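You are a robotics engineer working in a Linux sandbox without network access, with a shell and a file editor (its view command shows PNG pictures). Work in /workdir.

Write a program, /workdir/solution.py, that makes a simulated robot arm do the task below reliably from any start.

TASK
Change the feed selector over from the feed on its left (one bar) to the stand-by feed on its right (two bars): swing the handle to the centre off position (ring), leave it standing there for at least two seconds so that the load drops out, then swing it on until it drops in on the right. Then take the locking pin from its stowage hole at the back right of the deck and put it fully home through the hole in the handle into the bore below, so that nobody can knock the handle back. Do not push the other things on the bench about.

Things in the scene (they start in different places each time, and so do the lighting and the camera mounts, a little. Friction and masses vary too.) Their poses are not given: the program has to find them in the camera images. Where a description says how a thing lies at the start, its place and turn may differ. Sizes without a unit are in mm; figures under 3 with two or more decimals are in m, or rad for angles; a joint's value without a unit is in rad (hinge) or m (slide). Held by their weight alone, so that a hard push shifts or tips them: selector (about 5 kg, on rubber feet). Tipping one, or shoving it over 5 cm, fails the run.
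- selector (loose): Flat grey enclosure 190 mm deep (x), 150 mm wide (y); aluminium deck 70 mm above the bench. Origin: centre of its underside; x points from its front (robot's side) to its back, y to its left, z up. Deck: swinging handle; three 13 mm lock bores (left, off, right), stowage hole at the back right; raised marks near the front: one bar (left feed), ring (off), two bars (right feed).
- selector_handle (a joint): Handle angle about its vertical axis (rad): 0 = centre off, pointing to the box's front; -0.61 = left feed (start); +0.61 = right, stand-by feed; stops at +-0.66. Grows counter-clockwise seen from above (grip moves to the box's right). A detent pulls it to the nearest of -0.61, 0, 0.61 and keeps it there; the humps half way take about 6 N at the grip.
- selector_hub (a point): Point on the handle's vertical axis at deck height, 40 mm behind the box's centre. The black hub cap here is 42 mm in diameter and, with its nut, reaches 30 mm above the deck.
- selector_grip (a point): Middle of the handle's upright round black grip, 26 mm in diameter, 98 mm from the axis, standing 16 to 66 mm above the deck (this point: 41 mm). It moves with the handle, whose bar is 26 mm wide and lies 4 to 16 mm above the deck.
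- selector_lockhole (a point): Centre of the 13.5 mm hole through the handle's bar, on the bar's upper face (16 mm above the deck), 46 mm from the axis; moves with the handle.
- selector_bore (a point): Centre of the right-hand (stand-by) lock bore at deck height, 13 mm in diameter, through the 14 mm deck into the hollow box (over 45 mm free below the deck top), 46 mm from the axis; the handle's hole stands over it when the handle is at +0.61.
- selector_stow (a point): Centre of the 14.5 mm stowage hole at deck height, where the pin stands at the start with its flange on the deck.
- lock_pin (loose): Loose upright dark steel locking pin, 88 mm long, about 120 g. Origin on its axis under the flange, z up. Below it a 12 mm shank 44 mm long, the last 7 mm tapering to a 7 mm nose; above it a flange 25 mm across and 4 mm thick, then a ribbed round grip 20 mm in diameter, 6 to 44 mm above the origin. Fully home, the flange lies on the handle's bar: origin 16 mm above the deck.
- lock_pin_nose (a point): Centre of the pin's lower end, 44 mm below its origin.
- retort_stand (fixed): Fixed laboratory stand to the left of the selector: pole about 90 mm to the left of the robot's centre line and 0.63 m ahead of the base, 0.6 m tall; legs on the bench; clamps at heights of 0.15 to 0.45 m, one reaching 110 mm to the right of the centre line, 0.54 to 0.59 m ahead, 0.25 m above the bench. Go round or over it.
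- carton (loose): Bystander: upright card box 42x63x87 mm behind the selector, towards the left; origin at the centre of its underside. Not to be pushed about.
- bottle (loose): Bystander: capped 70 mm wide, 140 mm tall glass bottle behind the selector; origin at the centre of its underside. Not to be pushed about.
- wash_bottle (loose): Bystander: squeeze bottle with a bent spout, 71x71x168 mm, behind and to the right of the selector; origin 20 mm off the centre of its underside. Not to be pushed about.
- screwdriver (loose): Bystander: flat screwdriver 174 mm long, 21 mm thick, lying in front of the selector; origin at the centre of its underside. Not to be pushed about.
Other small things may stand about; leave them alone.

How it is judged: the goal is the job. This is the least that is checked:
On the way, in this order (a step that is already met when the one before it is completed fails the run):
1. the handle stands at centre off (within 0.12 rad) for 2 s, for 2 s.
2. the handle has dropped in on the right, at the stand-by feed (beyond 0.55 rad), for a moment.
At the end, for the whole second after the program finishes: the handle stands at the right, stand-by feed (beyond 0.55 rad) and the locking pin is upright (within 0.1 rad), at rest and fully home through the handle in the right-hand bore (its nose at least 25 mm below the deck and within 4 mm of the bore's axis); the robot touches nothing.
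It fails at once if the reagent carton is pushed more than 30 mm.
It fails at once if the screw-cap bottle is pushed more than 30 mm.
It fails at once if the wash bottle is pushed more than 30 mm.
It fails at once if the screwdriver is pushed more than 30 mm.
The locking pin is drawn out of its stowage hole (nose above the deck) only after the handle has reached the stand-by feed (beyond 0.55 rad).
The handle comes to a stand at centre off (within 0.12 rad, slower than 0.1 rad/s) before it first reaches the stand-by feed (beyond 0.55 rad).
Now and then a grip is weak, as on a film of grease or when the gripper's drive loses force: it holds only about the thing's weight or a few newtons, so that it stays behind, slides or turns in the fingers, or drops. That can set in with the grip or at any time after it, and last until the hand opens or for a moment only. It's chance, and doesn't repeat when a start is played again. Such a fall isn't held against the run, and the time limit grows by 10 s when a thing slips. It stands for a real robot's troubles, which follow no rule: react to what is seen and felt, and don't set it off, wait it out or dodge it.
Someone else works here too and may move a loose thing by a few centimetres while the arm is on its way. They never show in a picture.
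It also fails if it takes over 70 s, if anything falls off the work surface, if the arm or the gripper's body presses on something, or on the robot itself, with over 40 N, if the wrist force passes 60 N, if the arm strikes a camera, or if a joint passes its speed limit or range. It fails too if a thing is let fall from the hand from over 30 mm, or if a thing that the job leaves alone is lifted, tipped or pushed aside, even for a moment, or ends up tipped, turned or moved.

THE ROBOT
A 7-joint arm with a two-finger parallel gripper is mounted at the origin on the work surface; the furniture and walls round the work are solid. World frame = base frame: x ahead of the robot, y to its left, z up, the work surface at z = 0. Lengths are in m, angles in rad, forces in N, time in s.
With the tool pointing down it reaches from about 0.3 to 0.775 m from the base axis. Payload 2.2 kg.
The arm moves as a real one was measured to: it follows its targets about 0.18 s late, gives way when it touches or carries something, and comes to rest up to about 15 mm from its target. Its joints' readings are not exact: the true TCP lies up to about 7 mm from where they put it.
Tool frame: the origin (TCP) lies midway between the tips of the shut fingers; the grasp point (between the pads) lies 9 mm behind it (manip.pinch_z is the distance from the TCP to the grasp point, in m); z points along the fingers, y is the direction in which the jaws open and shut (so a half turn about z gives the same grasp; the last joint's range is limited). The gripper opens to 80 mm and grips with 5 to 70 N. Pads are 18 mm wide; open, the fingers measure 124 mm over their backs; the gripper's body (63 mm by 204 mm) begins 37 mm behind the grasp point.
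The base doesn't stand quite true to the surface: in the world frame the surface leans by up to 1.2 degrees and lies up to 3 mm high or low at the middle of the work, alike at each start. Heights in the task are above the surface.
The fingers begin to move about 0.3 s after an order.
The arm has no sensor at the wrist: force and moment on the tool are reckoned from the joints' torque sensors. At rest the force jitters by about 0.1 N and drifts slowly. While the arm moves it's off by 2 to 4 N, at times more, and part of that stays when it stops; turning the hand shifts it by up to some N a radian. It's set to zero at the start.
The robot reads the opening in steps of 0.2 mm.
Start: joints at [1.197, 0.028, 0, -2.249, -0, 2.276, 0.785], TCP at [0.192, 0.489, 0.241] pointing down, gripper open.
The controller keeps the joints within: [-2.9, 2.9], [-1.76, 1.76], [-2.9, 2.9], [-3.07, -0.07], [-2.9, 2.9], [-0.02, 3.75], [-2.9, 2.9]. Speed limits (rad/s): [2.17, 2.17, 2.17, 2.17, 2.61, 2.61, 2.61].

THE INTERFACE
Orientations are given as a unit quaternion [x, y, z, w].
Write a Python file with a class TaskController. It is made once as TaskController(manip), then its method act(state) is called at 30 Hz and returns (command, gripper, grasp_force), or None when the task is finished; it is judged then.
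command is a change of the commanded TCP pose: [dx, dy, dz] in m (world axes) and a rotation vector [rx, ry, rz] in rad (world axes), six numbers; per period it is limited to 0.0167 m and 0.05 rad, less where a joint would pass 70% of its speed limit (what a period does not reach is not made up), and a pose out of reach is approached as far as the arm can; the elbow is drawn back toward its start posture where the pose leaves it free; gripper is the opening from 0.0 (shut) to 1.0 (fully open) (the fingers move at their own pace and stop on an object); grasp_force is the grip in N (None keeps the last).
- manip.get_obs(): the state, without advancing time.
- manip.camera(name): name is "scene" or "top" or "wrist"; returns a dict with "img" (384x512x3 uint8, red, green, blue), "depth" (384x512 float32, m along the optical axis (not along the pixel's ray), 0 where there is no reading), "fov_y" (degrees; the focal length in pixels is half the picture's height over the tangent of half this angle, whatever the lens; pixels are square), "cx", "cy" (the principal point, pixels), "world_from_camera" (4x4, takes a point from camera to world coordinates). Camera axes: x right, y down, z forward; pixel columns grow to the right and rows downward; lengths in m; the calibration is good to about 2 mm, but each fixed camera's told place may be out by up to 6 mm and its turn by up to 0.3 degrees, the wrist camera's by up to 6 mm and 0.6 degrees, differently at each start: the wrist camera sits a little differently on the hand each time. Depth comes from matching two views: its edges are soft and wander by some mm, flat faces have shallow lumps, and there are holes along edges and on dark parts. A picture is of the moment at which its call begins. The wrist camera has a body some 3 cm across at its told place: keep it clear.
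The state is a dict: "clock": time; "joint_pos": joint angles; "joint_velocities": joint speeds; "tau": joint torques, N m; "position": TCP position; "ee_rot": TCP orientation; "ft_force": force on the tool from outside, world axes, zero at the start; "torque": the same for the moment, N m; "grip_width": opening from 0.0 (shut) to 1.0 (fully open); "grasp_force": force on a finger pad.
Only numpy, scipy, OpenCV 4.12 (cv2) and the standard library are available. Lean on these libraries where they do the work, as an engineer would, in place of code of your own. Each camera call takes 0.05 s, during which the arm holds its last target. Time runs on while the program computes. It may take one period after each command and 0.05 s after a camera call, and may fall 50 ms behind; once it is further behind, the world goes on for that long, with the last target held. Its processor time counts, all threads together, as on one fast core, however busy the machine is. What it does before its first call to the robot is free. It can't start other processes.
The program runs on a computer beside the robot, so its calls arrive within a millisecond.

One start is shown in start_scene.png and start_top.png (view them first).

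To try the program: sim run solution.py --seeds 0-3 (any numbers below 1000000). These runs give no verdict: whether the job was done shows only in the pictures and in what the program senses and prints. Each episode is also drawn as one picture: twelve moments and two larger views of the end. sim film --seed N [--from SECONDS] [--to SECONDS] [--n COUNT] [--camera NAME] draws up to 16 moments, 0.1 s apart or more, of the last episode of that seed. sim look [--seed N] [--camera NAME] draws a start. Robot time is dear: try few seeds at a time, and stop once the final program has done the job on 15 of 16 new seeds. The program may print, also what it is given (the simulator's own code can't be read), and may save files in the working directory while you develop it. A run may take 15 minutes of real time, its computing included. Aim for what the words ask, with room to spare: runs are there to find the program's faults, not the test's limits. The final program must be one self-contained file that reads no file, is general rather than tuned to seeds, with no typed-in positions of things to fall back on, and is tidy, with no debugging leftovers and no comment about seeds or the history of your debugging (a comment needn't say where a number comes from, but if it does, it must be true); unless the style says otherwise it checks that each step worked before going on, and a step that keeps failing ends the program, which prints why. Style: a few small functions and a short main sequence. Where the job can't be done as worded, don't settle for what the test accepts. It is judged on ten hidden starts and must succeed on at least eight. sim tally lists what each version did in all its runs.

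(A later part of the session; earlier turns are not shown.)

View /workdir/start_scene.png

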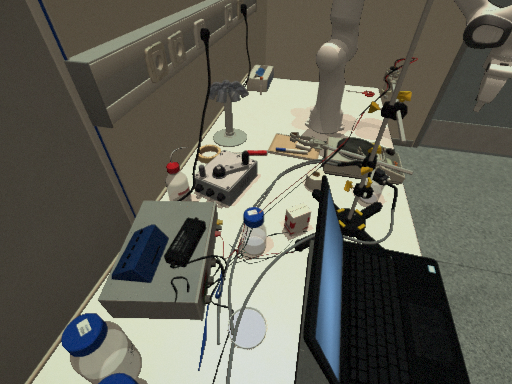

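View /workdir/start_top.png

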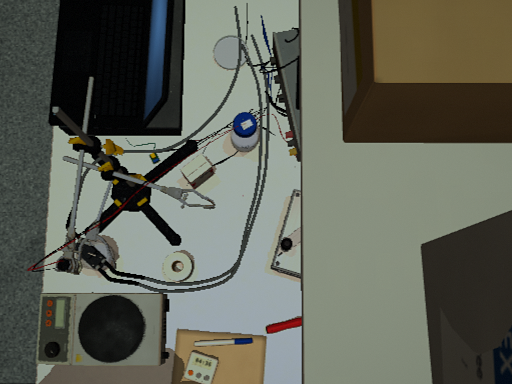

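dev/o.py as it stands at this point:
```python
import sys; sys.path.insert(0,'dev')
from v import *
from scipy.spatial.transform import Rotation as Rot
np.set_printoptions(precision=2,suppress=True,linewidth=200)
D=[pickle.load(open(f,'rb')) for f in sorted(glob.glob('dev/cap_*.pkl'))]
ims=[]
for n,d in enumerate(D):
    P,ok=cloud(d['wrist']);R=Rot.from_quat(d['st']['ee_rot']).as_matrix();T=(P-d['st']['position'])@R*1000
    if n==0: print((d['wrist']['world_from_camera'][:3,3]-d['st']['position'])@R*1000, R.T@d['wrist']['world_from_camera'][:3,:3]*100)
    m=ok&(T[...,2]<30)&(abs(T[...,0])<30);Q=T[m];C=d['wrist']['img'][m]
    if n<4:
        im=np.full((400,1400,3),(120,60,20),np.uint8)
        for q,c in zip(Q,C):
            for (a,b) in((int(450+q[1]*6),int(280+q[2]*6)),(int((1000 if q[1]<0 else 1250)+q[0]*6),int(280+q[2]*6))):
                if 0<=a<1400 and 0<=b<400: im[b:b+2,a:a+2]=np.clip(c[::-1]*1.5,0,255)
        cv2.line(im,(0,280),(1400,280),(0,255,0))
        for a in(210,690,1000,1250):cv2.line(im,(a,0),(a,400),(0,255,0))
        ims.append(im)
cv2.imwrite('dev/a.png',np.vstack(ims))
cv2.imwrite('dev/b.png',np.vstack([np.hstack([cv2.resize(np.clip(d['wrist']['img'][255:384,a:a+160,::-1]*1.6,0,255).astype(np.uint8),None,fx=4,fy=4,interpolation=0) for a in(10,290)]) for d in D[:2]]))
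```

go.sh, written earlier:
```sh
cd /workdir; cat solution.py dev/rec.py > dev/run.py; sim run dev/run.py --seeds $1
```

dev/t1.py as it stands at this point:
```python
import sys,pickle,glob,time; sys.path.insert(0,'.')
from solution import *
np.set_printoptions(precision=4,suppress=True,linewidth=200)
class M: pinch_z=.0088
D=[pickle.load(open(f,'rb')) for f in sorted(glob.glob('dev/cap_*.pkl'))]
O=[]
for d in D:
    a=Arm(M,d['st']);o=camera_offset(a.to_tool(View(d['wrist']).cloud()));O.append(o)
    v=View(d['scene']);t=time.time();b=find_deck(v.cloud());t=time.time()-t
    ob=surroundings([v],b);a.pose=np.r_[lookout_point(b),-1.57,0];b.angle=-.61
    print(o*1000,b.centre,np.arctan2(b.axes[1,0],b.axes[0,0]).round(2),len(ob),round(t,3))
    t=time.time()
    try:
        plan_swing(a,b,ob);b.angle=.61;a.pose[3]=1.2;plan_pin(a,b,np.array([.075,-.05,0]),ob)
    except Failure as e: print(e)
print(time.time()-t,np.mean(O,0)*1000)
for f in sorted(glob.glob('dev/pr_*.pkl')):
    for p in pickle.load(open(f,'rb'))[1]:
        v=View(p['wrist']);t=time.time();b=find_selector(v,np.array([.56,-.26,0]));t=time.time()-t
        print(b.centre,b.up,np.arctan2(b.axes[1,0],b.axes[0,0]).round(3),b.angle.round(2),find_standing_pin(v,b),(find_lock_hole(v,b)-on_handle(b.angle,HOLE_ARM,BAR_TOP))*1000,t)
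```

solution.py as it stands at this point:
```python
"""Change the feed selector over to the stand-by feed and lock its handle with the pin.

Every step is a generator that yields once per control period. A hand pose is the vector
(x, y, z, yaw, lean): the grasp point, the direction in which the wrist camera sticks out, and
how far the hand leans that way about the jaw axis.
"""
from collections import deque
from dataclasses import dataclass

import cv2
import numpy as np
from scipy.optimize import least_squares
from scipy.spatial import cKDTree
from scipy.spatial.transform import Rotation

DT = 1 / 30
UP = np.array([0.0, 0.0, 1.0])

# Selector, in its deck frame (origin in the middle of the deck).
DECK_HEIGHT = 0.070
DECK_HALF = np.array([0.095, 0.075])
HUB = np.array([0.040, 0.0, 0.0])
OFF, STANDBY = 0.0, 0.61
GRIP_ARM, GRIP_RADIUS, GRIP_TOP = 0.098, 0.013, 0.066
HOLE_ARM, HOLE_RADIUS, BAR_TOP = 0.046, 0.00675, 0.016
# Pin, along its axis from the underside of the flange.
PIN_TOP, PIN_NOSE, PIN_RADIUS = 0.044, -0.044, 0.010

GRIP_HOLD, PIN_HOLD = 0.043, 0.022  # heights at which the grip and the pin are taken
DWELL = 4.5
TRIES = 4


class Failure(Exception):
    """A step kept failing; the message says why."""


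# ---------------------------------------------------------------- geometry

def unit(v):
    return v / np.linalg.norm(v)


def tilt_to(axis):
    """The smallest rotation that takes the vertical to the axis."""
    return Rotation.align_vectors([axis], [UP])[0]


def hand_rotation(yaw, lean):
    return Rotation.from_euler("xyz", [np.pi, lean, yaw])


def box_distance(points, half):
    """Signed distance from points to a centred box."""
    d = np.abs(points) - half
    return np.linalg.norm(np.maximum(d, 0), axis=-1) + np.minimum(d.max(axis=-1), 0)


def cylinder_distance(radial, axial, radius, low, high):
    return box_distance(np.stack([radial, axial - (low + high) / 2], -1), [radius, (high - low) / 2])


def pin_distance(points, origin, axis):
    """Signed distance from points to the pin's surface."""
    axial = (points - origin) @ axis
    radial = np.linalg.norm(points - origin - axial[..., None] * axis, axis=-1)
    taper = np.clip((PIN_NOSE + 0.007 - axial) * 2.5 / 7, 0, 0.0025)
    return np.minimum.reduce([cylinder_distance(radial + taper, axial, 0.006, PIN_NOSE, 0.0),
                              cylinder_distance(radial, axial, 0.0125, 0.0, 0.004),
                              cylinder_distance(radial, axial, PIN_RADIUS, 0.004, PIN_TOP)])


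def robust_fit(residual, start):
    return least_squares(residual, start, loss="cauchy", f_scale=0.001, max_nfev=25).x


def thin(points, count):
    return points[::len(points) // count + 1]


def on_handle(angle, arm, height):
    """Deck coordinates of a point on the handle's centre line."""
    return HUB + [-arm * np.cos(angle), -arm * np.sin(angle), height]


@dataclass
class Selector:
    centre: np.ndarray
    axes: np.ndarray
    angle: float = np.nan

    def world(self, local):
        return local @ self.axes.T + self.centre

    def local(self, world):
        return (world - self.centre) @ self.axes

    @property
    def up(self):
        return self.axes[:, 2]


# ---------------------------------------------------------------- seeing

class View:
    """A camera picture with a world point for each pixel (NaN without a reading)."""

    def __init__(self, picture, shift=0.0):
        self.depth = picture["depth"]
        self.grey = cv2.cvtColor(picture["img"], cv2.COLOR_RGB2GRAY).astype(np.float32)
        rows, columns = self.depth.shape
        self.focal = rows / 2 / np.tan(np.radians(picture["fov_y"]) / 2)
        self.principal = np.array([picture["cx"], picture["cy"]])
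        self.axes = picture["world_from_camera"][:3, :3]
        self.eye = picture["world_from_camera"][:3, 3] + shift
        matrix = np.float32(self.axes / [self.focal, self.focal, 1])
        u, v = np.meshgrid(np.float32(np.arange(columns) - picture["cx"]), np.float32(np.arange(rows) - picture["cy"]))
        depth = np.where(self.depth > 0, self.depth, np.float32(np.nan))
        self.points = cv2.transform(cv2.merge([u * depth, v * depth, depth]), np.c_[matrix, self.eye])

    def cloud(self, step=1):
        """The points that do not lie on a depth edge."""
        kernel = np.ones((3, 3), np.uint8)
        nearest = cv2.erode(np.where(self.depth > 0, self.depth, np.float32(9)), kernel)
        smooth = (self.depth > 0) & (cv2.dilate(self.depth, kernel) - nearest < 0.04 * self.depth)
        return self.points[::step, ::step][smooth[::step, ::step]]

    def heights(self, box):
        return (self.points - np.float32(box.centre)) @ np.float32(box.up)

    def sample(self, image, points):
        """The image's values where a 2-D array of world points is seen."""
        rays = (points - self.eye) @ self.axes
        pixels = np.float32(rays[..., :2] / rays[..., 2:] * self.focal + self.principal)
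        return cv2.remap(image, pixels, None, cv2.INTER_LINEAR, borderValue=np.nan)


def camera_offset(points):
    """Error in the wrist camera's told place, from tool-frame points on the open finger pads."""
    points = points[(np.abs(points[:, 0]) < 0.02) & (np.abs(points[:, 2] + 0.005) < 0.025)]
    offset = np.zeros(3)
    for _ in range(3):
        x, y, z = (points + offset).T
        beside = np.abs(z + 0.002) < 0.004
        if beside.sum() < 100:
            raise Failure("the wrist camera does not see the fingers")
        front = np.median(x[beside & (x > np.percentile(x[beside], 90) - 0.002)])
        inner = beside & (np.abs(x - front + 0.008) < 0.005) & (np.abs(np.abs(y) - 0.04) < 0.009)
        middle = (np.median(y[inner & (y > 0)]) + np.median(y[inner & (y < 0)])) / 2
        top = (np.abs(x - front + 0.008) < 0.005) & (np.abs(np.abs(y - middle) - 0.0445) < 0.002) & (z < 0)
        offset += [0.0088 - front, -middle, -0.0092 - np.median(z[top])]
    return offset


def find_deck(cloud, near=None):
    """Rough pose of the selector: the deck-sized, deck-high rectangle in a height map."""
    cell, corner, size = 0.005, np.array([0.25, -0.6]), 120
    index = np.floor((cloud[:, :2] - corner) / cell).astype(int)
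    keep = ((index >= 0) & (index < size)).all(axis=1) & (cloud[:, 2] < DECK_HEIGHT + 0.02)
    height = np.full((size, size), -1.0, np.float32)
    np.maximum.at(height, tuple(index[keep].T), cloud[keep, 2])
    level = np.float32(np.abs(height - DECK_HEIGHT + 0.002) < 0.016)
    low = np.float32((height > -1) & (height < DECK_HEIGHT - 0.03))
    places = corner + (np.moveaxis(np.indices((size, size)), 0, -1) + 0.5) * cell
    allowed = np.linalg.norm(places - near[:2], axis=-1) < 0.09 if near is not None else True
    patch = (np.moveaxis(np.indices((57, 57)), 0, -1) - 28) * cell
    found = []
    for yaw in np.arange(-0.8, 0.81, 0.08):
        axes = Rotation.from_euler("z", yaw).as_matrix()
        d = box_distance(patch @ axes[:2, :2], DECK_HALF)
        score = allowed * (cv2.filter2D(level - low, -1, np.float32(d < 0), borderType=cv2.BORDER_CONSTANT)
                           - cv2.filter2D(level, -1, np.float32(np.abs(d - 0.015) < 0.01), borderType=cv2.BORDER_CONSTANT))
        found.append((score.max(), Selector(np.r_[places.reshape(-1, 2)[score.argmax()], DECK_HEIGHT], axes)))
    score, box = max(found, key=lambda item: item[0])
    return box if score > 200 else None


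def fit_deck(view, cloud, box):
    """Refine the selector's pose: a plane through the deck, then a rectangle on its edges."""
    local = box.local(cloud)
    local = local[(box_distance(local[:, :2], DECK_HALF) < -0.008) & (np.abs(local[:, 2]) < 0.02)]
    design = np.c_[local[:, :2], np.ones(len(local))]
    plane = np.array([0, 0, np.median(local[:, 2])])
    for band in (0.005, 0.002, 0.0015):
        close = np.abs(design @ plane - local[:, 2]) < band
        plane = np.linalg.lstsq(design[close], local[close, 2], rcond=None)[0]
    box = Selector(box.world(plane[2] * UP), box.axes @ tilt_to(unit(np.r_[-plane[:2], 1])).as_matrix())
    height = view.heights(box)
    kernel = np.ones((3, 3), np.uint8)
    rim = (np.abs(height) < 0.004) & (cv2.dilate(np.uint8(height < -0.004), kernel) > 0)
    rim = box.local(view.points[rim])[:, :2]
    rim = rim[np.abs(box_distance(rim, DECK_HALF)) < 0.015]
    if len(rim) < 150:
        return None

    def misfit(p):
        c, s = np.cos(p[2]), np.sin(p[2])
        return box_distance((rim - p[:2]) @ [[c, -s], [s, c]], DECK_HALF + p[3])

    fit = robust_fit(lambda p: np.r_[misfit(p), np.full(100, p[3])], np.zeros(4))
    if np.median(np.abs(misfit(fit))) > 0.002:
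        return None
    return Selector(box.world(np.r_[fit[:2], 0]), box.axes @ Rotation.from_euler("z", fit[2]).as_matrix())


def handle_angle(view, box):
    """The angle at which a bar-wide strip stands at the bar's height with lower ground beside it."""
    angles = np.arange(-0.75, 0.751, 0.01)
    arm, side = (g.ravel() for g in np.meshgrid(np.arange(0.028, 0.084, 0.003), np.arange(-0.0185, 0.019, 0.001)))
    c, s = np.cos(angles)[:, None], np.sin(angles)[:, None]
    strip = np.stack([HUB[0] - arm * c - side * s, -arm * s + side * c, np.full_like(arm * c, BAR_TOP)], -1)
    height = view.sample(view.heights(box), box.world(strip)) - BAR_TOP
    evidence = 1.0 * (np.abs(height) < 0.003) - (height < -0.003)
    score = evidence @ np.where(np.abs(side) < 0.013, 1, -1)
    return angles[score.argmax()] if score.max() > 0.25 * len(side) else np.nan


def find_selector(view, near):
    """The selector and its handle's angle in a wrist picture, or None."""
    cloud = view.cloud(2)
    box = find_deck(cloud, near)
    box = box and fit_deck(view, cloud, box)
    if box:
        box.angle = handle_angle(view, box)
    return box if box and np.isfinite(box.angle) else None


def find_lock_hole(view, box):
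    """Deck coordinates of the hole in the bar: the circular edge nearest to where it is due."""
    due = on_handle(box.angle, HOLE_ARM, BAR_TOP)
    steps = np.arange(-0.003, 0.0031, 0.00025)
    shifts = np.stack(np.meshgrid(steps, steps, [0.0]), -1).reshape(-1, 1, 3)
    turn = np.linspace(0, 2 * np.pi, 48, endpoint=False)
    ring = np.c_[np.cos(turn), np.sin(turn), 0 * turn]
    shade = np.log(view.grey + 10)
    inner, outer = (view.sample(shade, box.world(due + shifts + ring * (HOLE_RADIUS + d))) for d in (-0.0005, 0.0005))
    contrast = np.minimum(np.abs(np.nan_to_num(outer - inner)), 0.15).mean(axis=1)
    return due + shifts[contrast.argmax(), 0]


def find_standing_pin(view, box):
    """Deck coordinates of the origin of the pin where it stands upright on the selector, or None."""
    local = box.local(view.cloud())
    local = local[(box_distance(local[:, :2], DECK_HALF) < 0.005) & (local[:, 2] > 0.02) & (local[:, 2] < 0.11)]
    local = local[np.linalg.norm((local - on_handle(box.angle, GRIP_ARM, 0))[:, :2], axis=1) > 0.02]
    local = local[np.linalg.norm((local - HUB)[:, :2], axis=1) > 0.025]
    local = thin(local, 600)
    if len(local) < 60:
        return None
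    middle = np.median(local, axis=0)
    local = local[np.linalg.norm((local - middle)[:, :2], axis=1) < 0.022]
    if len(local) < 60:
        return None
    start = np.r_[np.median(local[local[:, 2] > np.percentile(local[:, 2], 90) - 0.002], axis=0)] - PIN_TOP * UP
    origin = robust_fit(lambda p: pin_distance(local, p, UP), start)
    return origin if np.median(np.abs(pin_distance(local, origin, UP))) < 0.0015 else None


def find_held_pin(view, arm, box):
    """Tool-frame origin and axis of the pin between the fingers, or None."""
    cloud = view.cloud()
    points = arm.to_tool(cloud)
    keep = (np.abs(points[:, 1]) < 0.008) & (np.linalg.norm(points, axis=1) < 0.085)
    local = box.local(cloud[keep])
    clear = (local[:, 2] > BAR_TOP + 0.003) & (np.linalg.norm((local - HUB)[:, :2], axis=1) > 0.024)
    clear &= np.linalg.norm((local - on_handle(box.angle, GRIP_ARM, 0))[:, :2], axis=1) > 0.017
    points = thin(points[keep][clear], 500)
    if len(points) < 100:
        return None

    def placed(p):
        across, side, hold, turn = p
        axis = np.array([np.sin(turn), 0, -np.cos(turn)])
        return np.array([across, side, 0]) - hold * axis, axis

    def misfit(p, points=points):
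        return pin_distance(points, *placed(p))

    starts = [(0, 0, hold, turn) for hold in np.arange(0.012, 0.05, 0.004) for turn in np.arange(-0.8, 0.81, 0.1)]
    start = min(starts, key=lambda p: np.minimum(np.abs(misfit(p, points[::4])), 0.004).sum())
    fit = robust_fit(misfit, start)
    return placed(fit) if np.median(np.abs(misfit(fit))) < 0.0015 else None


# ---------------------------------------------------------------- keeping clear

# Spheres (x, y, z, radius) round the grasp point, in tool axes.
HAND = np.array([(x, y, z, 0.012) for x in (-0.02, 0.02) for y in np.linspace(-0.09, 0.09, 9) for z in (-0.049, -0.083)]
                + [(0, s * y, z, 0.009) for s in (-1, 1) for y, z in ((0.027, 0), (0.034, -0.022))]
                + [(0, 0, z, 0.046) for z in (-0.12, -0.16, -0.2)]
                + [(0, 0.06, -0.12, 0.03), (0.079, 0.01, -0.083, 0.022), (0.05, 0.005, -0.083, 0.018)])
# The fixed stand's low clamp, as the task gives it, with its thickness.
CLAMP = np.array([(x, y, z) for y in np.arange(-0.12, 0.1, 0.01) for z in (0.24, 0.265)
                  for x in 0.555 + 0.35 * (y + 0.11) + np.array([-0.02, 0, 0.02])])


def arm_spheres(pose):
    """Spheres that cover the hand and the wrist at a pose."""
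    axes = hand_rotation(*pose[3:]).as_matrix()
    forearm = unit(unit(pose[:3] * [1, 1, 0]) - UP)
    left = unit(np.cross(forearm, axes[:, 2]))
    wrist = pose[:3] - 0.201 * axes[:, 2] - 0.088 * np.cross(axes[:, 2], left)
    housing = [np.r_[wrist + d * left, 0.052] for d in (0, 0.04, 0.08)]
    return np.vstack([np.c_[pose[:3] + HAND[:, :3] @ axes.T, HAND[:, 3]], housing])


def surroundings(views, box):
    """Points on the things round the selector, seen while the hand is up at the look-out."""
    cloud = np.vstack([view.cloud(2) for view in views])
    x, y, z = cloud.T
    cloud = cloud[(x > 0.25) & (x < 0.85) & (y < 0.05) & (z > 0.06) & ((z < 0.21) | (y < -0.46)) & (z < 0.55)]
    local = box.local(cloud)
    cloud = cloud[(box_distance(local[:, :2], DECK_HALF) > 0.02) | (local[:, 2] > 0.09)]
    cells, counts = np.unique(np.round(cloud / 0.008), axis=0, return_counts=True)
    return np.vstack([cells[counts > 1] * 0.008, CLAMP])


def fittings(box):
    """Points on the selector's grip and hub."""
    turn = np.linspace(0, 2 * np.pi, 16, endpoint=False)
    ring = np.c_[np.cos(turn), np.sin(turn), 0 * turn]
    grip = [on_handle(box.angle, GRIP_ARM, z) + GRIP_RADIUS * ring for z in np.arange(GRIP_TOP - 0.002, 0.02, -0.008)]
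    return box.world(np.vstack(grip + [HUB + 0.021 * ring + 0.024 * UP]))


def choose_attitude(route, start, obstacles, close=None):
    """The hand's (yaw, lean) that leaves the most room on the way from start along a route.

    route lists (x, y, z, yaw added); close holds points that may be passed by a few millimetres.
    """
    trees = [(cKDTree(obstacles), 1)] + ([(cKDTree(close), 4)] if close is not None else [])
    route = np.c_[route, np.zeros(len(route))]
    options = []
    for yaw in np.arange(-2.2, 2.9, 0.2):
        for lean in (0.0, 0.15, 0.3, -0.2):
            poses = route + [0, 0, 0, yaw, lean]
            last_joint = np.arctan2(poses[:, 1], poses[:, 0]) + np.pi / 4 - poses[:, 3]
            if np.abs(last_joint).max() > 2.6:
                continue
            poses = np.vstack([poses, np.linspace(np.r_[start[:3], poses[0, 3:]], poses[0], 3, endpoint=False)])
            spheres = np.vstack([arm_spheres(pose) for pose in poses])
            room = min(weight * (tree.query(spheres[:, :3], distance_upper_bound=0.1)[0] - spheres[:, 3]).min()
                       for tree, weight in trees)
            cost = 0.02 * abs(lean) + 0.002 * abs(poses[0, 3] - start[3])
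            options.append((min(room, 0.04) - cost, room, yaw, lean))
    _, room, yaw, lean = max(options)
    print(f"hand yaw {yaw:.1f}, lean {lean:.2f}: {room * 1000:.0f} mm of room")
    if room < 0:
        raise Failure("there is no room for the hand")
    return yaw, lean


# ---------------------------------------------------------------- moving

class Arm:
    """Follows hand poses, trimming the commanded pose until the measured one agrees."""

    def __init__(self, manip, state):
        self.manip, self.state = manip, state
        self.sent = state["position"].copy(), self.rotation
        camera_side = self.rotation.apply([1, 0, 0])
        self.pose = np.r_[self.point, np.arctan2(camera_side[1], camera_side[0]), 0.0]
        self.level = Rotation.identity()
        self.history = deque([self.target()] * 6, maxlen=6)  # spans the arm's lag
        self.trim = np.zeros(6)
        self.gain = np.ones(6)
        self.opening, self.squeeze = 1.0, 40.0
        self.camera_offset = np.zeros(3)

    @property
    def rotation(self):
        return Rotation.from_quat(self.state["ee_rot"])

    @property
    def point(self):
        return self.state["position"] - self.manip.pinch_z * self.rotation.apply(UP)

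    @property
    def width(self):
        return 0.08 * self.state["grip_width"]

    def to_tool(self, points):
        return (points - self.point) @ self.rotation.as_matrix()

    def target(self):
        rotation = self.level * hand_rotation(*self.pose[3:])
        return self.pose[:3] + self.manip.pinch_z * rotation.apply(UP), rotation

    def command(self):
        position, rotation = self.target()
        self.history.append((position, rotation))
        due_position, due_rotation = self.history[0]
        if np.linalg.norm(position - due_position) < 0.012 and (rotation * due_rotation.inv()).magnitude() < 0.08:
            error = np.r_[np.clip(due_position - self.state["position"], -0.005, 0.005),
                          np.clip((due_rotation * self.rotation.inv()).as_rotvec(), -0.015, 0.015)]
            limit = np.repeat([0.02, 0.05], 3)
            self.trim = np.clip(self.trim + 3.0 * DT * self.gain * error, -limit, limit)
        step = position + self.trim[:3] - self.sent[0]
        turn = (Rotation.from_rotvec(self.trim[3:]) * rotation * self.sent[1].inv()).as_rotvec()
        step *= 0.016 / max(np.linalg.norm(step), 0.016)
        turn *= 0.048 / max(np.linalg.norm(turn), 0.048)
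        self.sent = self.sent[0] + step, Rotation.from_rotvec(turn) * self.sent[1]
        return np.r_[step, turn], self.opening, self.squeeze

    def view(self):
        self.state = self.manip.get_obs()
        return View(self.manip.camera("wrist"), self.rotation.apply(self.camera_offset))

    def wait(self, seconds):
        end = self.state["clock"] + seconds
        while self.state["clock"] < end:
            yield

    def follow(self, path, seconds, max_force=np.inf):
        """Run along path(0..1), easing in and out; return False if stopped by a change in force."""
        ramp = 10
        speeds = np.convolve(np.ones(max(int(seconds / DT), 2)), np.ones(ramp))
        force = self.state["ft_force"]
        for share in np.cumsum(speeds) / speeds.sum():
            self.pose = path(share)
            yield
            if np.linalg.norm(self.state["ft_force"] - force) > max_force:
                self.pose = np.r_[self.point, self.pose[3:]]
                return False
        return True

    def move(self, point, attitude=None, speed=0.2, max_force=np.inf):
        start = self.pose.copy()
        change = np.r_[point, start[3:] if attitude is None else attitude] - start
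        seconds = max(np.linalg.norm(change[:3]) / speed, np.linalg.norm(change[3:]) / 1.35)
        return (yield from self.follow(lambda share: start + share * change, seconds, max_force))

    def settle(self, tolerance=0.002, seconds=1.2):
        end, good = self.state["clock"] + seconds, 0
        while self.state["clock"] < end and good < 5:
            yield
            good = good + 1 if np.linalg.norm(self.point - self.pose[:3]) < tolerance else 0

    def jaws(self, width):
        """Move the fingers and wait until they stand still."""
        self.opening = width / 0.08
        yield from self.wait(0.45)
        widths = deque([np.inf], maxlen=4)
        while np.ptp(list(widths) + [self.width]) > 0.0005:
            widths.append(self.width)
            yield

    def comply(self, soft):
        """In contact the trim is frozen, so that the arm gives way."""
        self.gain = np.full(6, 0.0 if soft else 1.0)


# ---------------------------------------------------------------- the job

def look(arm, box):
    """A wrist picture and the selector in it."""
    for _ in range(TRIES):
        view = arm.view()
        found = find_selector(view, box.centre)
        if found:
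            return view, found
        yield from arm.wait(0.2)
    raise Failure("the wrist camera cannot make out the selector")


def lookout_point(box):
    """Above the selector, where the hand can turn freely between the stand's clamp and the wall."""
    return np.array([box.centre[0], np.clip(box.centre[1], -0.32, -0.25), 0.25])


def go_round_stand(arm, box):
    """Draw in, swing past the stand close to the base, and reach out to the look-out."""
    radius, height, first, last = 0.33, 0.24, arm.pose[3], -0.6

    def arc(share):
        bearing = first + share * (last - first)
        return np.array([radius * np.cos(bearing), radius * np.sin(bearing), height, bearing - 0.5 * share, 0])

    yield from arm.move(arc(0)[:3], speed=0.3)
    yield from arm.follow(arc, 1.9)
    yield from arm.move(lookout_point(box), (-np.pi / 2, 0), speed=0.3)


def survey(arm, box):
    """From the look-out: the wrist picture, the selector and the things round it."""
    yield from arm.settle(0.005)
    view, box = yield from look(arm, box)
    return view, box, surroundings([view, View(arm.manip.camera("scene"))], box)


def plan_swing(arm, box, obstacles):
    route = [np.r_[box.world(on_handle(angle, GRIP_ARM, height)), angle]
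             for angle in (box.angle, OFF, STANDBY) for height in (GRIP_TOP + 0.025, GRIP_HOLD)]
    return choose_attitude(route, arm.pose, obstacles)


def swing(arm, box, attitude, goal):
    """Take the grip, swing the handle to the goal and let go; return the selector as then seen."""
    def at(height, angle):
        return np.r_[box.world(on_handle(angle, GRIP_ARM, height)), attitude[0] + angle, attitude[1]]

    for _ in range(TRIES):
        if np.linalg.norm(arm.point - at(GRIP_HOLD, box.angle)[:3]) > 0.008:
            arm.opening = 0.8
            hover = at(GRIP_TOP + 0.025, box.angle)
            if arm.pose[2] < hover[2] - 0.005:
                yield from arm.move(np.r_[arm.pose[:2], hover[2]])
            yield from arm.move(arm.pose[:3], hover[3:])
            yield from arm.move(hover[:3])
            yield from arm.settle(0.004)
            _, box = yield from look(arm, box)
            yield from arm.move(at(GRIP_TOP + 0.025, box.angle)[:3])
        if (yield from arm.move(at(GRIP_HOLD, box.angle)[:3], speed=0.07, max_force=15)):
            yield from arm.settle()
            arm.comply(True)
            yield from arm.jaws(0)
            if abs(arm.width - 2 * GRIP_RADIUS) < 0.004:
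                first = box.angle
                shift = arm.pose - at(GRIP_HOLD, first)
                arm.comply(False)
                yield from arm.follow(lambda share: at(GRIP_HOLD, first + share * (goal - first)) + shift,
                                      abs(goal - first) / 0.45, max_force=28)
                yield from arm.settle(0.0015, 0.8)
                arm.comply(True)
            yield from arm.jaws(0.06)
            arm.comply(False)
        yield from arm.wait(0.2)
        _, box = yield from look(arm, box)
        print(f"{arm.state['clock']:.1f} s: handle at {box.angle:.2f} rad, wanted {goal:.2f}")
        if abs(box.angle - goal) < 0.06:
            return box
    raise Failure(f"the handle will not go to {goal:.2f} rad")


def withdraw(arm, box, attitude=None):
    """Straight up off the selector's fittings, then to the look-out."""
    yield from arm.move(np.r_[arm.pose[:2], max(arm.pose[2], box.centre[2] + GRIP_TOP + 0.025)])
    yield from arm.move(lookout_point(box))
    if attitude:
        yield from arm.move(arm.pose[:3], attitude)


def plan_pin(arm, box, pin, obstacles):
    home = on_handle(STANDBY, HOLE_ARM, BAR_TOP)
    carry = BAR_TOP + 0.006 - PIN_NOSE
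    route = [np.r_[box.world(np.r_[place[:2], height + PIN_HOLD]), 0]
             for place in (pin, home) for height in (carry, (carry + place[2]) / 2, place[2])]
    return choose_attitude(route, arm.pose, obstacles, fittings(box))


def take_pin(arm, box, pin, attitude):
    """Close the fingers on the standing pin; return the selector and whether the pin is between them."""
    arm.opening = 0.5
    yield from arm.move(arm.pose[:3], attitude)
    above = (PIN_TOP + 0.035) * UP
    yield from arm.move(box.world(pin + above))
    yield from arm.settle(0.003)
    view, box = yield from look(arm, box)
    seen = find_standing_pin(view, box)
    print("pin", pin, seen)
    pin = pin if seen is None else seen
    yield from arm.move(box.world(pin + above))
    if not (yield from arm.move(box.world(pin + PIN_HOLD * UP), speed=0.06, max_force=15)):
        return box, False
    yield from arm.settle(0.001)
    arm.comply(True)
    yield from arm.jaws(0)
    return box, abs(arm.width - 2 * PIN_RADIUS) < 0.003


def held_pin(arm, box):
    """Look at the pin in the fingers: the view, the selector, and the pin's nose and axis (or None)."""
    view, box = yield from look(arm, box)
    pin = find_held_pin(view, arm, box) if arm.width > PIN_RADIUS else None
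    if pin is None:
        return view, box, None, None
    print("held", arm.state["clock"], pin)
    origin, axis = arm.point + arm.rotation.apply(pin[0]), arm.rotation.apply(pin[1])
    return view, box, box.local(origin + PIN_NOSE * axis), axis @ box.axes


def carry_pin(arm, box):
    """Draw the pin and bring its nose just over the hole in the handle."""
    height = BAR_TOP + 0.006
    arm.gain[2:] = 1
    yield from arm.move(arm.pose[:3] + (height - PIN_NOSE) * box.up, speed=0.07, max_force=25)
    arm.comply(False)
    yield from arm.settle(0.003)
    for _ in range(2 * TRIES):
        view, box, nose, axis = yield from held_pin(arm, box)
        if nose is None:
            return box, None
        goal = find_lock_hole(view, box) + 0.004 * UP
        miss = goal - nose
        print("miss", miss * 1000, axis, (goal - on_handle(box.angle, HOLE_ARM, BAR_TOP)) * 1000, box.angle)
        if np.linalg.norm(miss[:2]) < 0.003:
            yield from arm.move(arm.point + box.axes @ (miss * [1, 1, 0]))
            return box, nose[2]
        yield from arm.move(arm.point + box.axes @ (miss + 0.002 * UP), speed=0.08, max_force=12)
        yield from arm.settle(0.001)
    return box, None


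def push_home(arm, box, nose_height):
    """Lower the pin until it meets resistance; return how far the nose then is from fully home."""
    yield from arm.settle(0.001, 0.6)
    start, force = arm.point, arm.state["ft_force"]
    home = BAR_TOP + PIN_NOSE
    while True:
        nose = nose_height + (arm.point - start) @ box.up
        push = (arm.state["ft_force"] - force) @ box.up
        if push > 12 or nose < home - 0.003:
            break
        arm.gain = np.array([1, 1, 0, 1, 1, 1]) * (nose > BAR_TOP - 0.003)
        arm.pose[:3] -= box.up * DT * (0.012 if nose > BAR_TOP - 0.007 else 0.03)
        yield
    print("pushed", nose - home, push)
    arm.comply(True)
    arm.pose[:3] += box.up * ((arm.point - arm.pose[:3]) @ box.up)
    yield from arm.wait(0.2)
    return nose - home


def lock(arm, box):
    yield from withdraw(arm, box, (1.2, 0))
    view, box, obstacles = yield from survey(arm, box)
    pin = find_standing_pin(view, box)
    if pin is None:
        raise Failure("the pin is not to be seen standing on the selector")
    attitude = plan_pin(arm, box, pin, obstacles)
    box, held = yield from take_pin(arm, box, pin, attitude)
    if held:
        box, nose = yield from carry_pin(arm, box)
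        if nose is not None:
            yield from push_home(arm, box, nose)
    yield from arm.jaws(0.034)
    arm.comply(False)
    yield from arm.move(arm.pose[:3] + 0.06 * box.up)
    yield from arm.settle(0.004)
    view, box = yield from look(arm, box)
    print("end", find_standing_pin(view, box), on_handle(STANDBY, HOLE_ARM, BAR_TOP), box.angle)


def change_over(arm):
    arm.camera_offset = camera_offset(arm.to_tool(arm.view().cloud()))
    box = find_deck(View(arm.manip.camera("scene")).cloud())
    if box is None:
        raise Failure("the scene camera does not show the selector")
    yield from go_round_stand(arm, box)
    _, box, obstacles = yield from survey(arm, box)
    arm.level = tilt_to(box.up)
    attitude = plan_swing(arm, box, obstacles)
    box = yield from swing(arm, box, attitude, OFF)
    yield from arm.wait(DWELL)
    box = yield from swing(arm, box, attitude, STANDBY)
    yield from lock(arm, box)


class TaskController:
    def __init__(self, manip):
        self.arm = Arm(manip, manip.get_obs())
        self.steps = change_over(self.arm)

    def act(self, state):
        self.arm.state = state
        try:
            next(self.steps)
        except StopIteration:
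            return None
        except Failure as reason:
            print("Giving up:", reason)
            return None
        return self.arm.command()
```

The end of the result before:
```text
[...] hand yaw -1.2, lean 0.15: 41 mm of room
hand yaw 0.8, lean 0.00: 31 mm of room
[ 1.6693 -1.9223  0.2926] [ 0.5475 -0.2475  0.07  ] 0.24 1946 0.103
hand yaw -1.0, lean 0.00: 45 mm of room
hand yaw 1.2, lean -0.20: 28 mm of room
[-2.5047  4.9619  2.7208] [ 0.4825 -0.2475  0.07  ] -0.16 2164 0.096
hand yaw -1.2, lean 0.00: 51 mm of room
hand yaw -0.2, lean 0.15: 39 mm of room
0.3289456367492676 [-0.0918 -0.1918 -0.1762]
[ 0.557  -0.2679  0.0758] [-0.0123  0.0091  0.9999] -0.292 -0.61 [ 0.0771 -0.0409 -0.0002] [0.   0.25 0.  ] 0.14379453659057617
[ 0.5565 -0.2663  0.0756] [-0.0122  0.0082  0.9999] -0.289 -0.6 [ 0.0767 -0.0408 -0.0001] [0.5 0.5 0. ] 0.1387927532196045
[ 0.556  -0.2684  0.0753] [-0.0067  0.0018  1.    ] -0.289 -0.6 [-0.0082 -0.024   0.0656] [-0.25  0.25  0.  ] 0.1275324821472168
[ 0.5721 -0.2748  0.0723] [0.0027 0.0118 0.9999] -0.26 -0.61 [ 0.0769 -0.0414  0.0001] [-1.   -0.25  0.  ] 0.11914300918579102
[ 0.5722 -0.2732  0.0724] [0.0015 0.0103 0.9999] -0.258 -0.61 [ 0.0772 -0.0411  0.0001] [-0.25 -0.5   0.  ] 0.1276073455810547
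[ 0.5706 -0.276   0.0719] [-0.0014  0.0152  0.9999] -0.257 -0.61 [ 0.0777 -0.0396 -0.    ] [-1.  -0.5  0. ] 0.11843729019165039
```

```bash
cd /workdir; cat > dev/o.py <<'E'
import sys,pickle,glob,time; sys.path.insert(0,'.')
from solution import *
np.set_printoptions(precision=3,suppress=True,linewidth=200)
D=[pickle.load(open(f,'rb')) for f in sorted(glob.glob('dev/cap_*.pkl'))]
ims=[]
for d in D[:3]:
    v=View(d['top']);X,Y=np.meshgrid(np.arange(.7,.45,-.0005),np.arange(.12,-.16,-.0005),indexing='ij')
    im=np.dstack([v.sample(np.float32(d['top']['img'][...,c]),np.dstack([X,Y,X*0+.25])) for c in(2,1,0)]).astype(np.uint8).copy()
    for p in CLAMP: cv2.circle(im,(int((.12-p[1])/.0005),int((.7-p[0])/.0005)),2,(0,0,255),-1)
    ims.append(im)
    P=v.points.reshape(-1,3);P=P[(P[:,1]<0)&(P[:,1]>-.15)&(P[:,0]>.5)&(P[:,0]<.62)&(P[:,2]>.22)];print(np.percentile(P,[1,50,99],axis=0))
cv2.imwrite('dev/a.png',np.hstack(ims))
E
python3 dev/o.py
```

View /workdir/dev/a.png

```text
[[ 0.563 -0.045  0.222]
 [ 0.574 -0.034  0.25 ]
 [ 0.586 -0.011  0.267]]
[[ 0.571 -0.05   0.222]
 [ 0.581 -0.042  0.257]
 [ 0.593 -0.021  0.271]]
[[ 0.571 -0.057  0.223]
 [ 0.579 -0.039  0.253]
 [ 0.595 -0.002  0.269]]
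```

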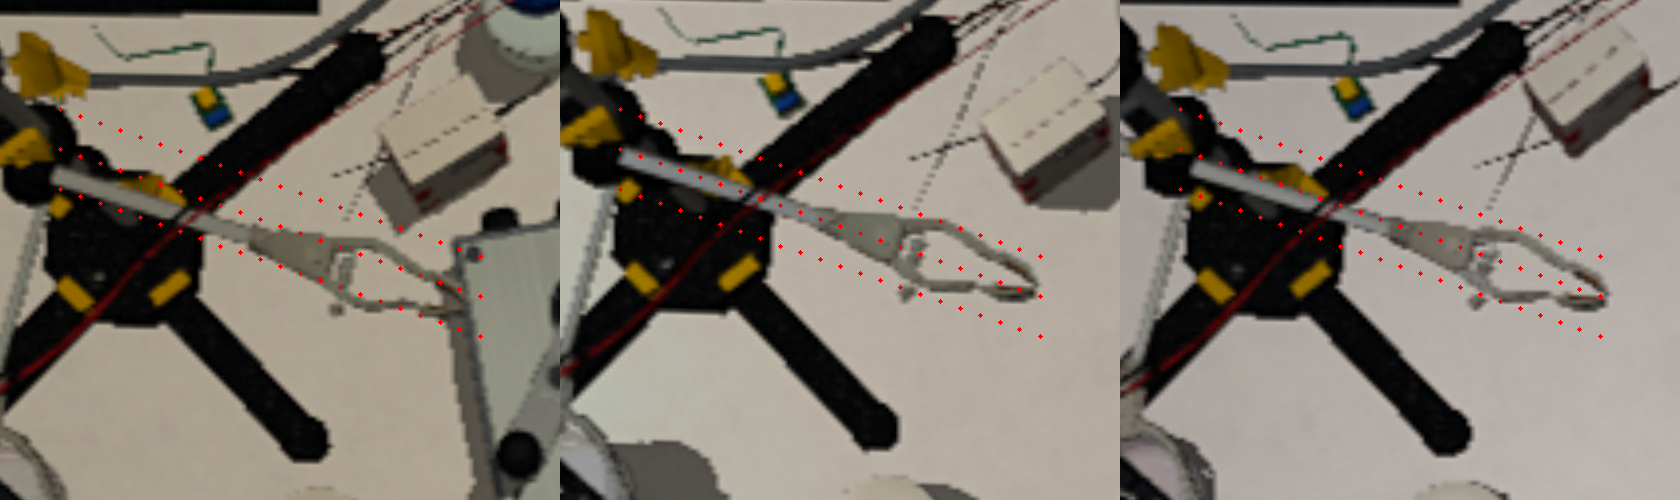

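```bash
cd /workdir; python3 - <<'E'
s=open('solution.py').read()
s=s.replace("np.array([-0.02, 0, 0.02])","np.array([-0.016, 0, 0.016])")
s=s.replace("(0.0, 0.15, 0.3, -0.2)","(-0.35, -0.2, 0.0, 0.15, 0.3, 0.45)").replace("max() > 2.6:","max() > 2.7:")
s=s.replace("""def find_standing_pin(view, box):""","def find_standing_pin(view, arm, box):")
s=s.replace("""    local = box.local(view.cloud())
    local = local[(box_d""","""    cloud = view.cloud()
    x, y, z = arm.to_tool(cloud).T
    local = box.local(cloud[(np.abs(x) > 0.02) | (np.abs(y) < arm.width / 2 - 0.003) | (z > 0.015)])
    local = local[(box_d""")
s=s.replace("find_standing_pin(view, box)","find_standing_pin(view, arm, box)")
open('solution.py','w').write(s)
E
sed -i 's/find_standing_pin(v,b)/find_standing_pin(v,Arm(M,p["st"]),b)/' dev/t1.py; python3 dev/t1.py | grep -v '^\[.*0.07 '; bash dev/go.sh 0-1
```

```text
hand yaw -1.4, lean 0.45: 32 mm of room
hand yaw 2.6, lean -0.35: 18 mm of room
hand yaw -1.0, lean 0.45: 66 mm of room
hand yaw 0.8, lean -0.20: 27 mm of room
hand yaw -1.0, lean 0.00: 42 mm of room
hand yaw 1.2, lean 0.30: 37 mm of room
hand yaw -1.0, lean 0.45: 46 mm of room
hand yaw -0.6, lean 0.15: 27 mm of room
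hand yaw -1.0, lean 0.00: 36 mm of room
hand yaw 1.0, lean 0.00: 35 mm of room
hand yaw -1.0, lean 0.00: 76 mm of room
hand yaw 2.8, lean 0.00: 37 mm of room
hand yaw -1.0, lean 0.00: 37 mm of room
hand yaw 1.0, lean 0.00: 32 mm of room
hand yaw -1.0, lean 0.00: 70 mm of room
hand yaw -0.2, lean 0.00: 47 mm of room
hand yaw -1.4, lean 0.45: 10 mm of room
hand yaw -0.6, lean 0.45: 21 mm of room
hand yaw -1.0, lean 0.45: 29 mm of room
hand yaw -0.6, lean 0.30: 27 mm of room
hand yaw -1.0, lean 0.00: 42 mm of room
hand yaw -0.4, lean 0.00: 42 mm of room
hand yaw -1.2, lean 0.15: 43 mm of room
hand yaw 1.0, lean -0.20: 26 mm of room
hand yaw -1.2, lean 0.30: 42 mm of room
hand yaw 2.6, lean -0.20: 30 mm of room
hand yaw -1.0, lean 0.00: 38 mm of room
hand yaw 0.8, lean 0.00: 33 mm of room
hand yaw -1.0, lean 0.00: 46 mm of room
hand yaw 1.2, lean -0.20: 28 mm of room
hand yaw -1.2, lean 0.00: 52 mm of room
hand yaw -0.2, lean 0.15: 39 mm of room
0.5205245018005371 [-0.0918 -0.1918 -0.1762]
[ 0.557  -0.2679  0.0758] [-0.0123  0.0091  0.9999] -0.292 -0.61 [ 0.0771 -0.0409 -0.0002] [0.   0.25 0.  ] 0.17580032348632812
[ 0.5565 -0.2663  0.0756] [-0.0122  0.0082  0.9999] -0.289 -0.6 [ 0.0768 -0.0409 -0.0001] [0.5 0.5 0. ] 0.12166810035705566
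[ 0.556  -0.2684  0.0753] [-0.0067  0.0018  1.    ] -0.289 -0.6 [ 0.0743 -0.0431 -0.0001] [-0.25  0.25  0.  ] 0.1304488182067871
[ 0.5721 -0.2748  0.0723] [0.0027 0.0118 0.9999] -0.26 -0.61 [ 0.0769 -0.0414  0.0001] [-1.   -0.25  0.  ] 0.1166996955871582
[ 0.5722 -0.2732  0.0724] [0.0015 0.0103 0.9999] -0.258 -0.61 [ 0.0773 -0.0411  0.    ] [-0.25 -0.5   0.  ] 0.13854241371154785
[ 0.5706 -0.276   0.0719] [-0.0014  0.0152  0.9999] -0.257 -0.61 [ 0.0743 -0.0426  0.0001] [-1.  -0.5  0. ] 0.1181631088256836
seed 0: ran (47.08 s, 0.74 s of it while the program computed)
  peaks (forces smoothed over 0.04 s; joint_speed as a share of its limit): {'wrist_N': 12.17, 'joint_speed': 0.54}
  printed:
    hand yaw -1.2, lean 0.30: 38 mm of room
    14.4 s: handle at -0.02 rad, wanted 0.00
    23.2 s: handle at 0.61 rad, wanted 0.61
    hand yaw 1.0, lean 0.00: 28 mm of room
    pin [ 0.0766 -0.0432 -0.    ] [ 0.0757 -0.0429 -0.0002]
    held 35.1583 (array([0.0012, 0.0002, 0.0224]), array([ 0.0006,  0.    , -1.    ]))
    miss [-74.3376  14.2288  -3.6001] [-0.0146 -0.0051  0.9999] [-0.25 -0.25  4.  ] 0.6100000000000012
    held 37.7083 (array([0.0012, 0.0001, 0.0223]), array([ 0.004,  0.   , -1.   ]))
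    miss [ 2.6127  1.5595 -3.4098] [-0.0174  0.0019  0.9998] [-0.25  0.5   4.  ] 0.6100000000000012
    held 39.3 (array([0.0012, 0.    , 0.0223]), array([ 0.0017,  0.    , -1.    ]))
    miss [-0.4581 -0.4388 -1.9105] [-0.0189 -0.0007  0.9998] [-0.75  0.5   4.  ] 0.6100000000000012
    pushed -0.0003658776102993741 12.546856600794271
    end [ 0.0019 -0.0271  0.0159] [ 0.0023 -0.0264  0.016 ] 0.6100000000000012
    dev/rec_214893458.pkl
seed 1: ran (49.18 s, 0.6 s of it while the program computed)
  peaks (forces smoothed over 0.04 s; joint_speed as a share of its limit): {'wrist_N': 12.0, 'joint_speed': 0.54}
  printed:
    hand yaw -1.6, lean 0.30: 39 mm of room
    14.6 s: handle at 0.04 rad, wanted 0.00
    24.9 s: handle at 0.62 rad, wanted 0.61
    hand yaw 2.6, lean -0.35: 19 mm of room
    pin [ 0.0762 -0.0433 -0.0002] [ 0.0771 -0.0421 -0.0002]
    held 38.225 (array([-0.0042,  0.    ,  0.0221]), array([ 0.3273,  0.    , -0.9449]))
    miss [-70.0622  11.6849  -3.3422] [ 0.0109 -0.0237  0.9997] [0.5  0.25 4.  ] 0.6000000000000012
    held 40.7417 (array([-0.0042,  0.0003,  0.022 ]), array([ 0.3275,  0.    , -0.9449]))
    miss [ 1.9195 -0.8425 -2.2132] [ 0.0077 -0.0202  0.9998] [1. 0. 4.] 0.6000000000000012
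    pushed -0.0006299635669691044 12.080784562523181
    end [ 0.0024 -0.0269  0.0159] [ 0.0023 -0.0264  0.016 ] 0.6100000000000012
    dev/rec_214895126.pkl
seed 0 drawn, picture: /workdir/pics/film_20_0.png
seed 1 drawn, picture: /workdir/pics/film_20_1.png
2 run
```

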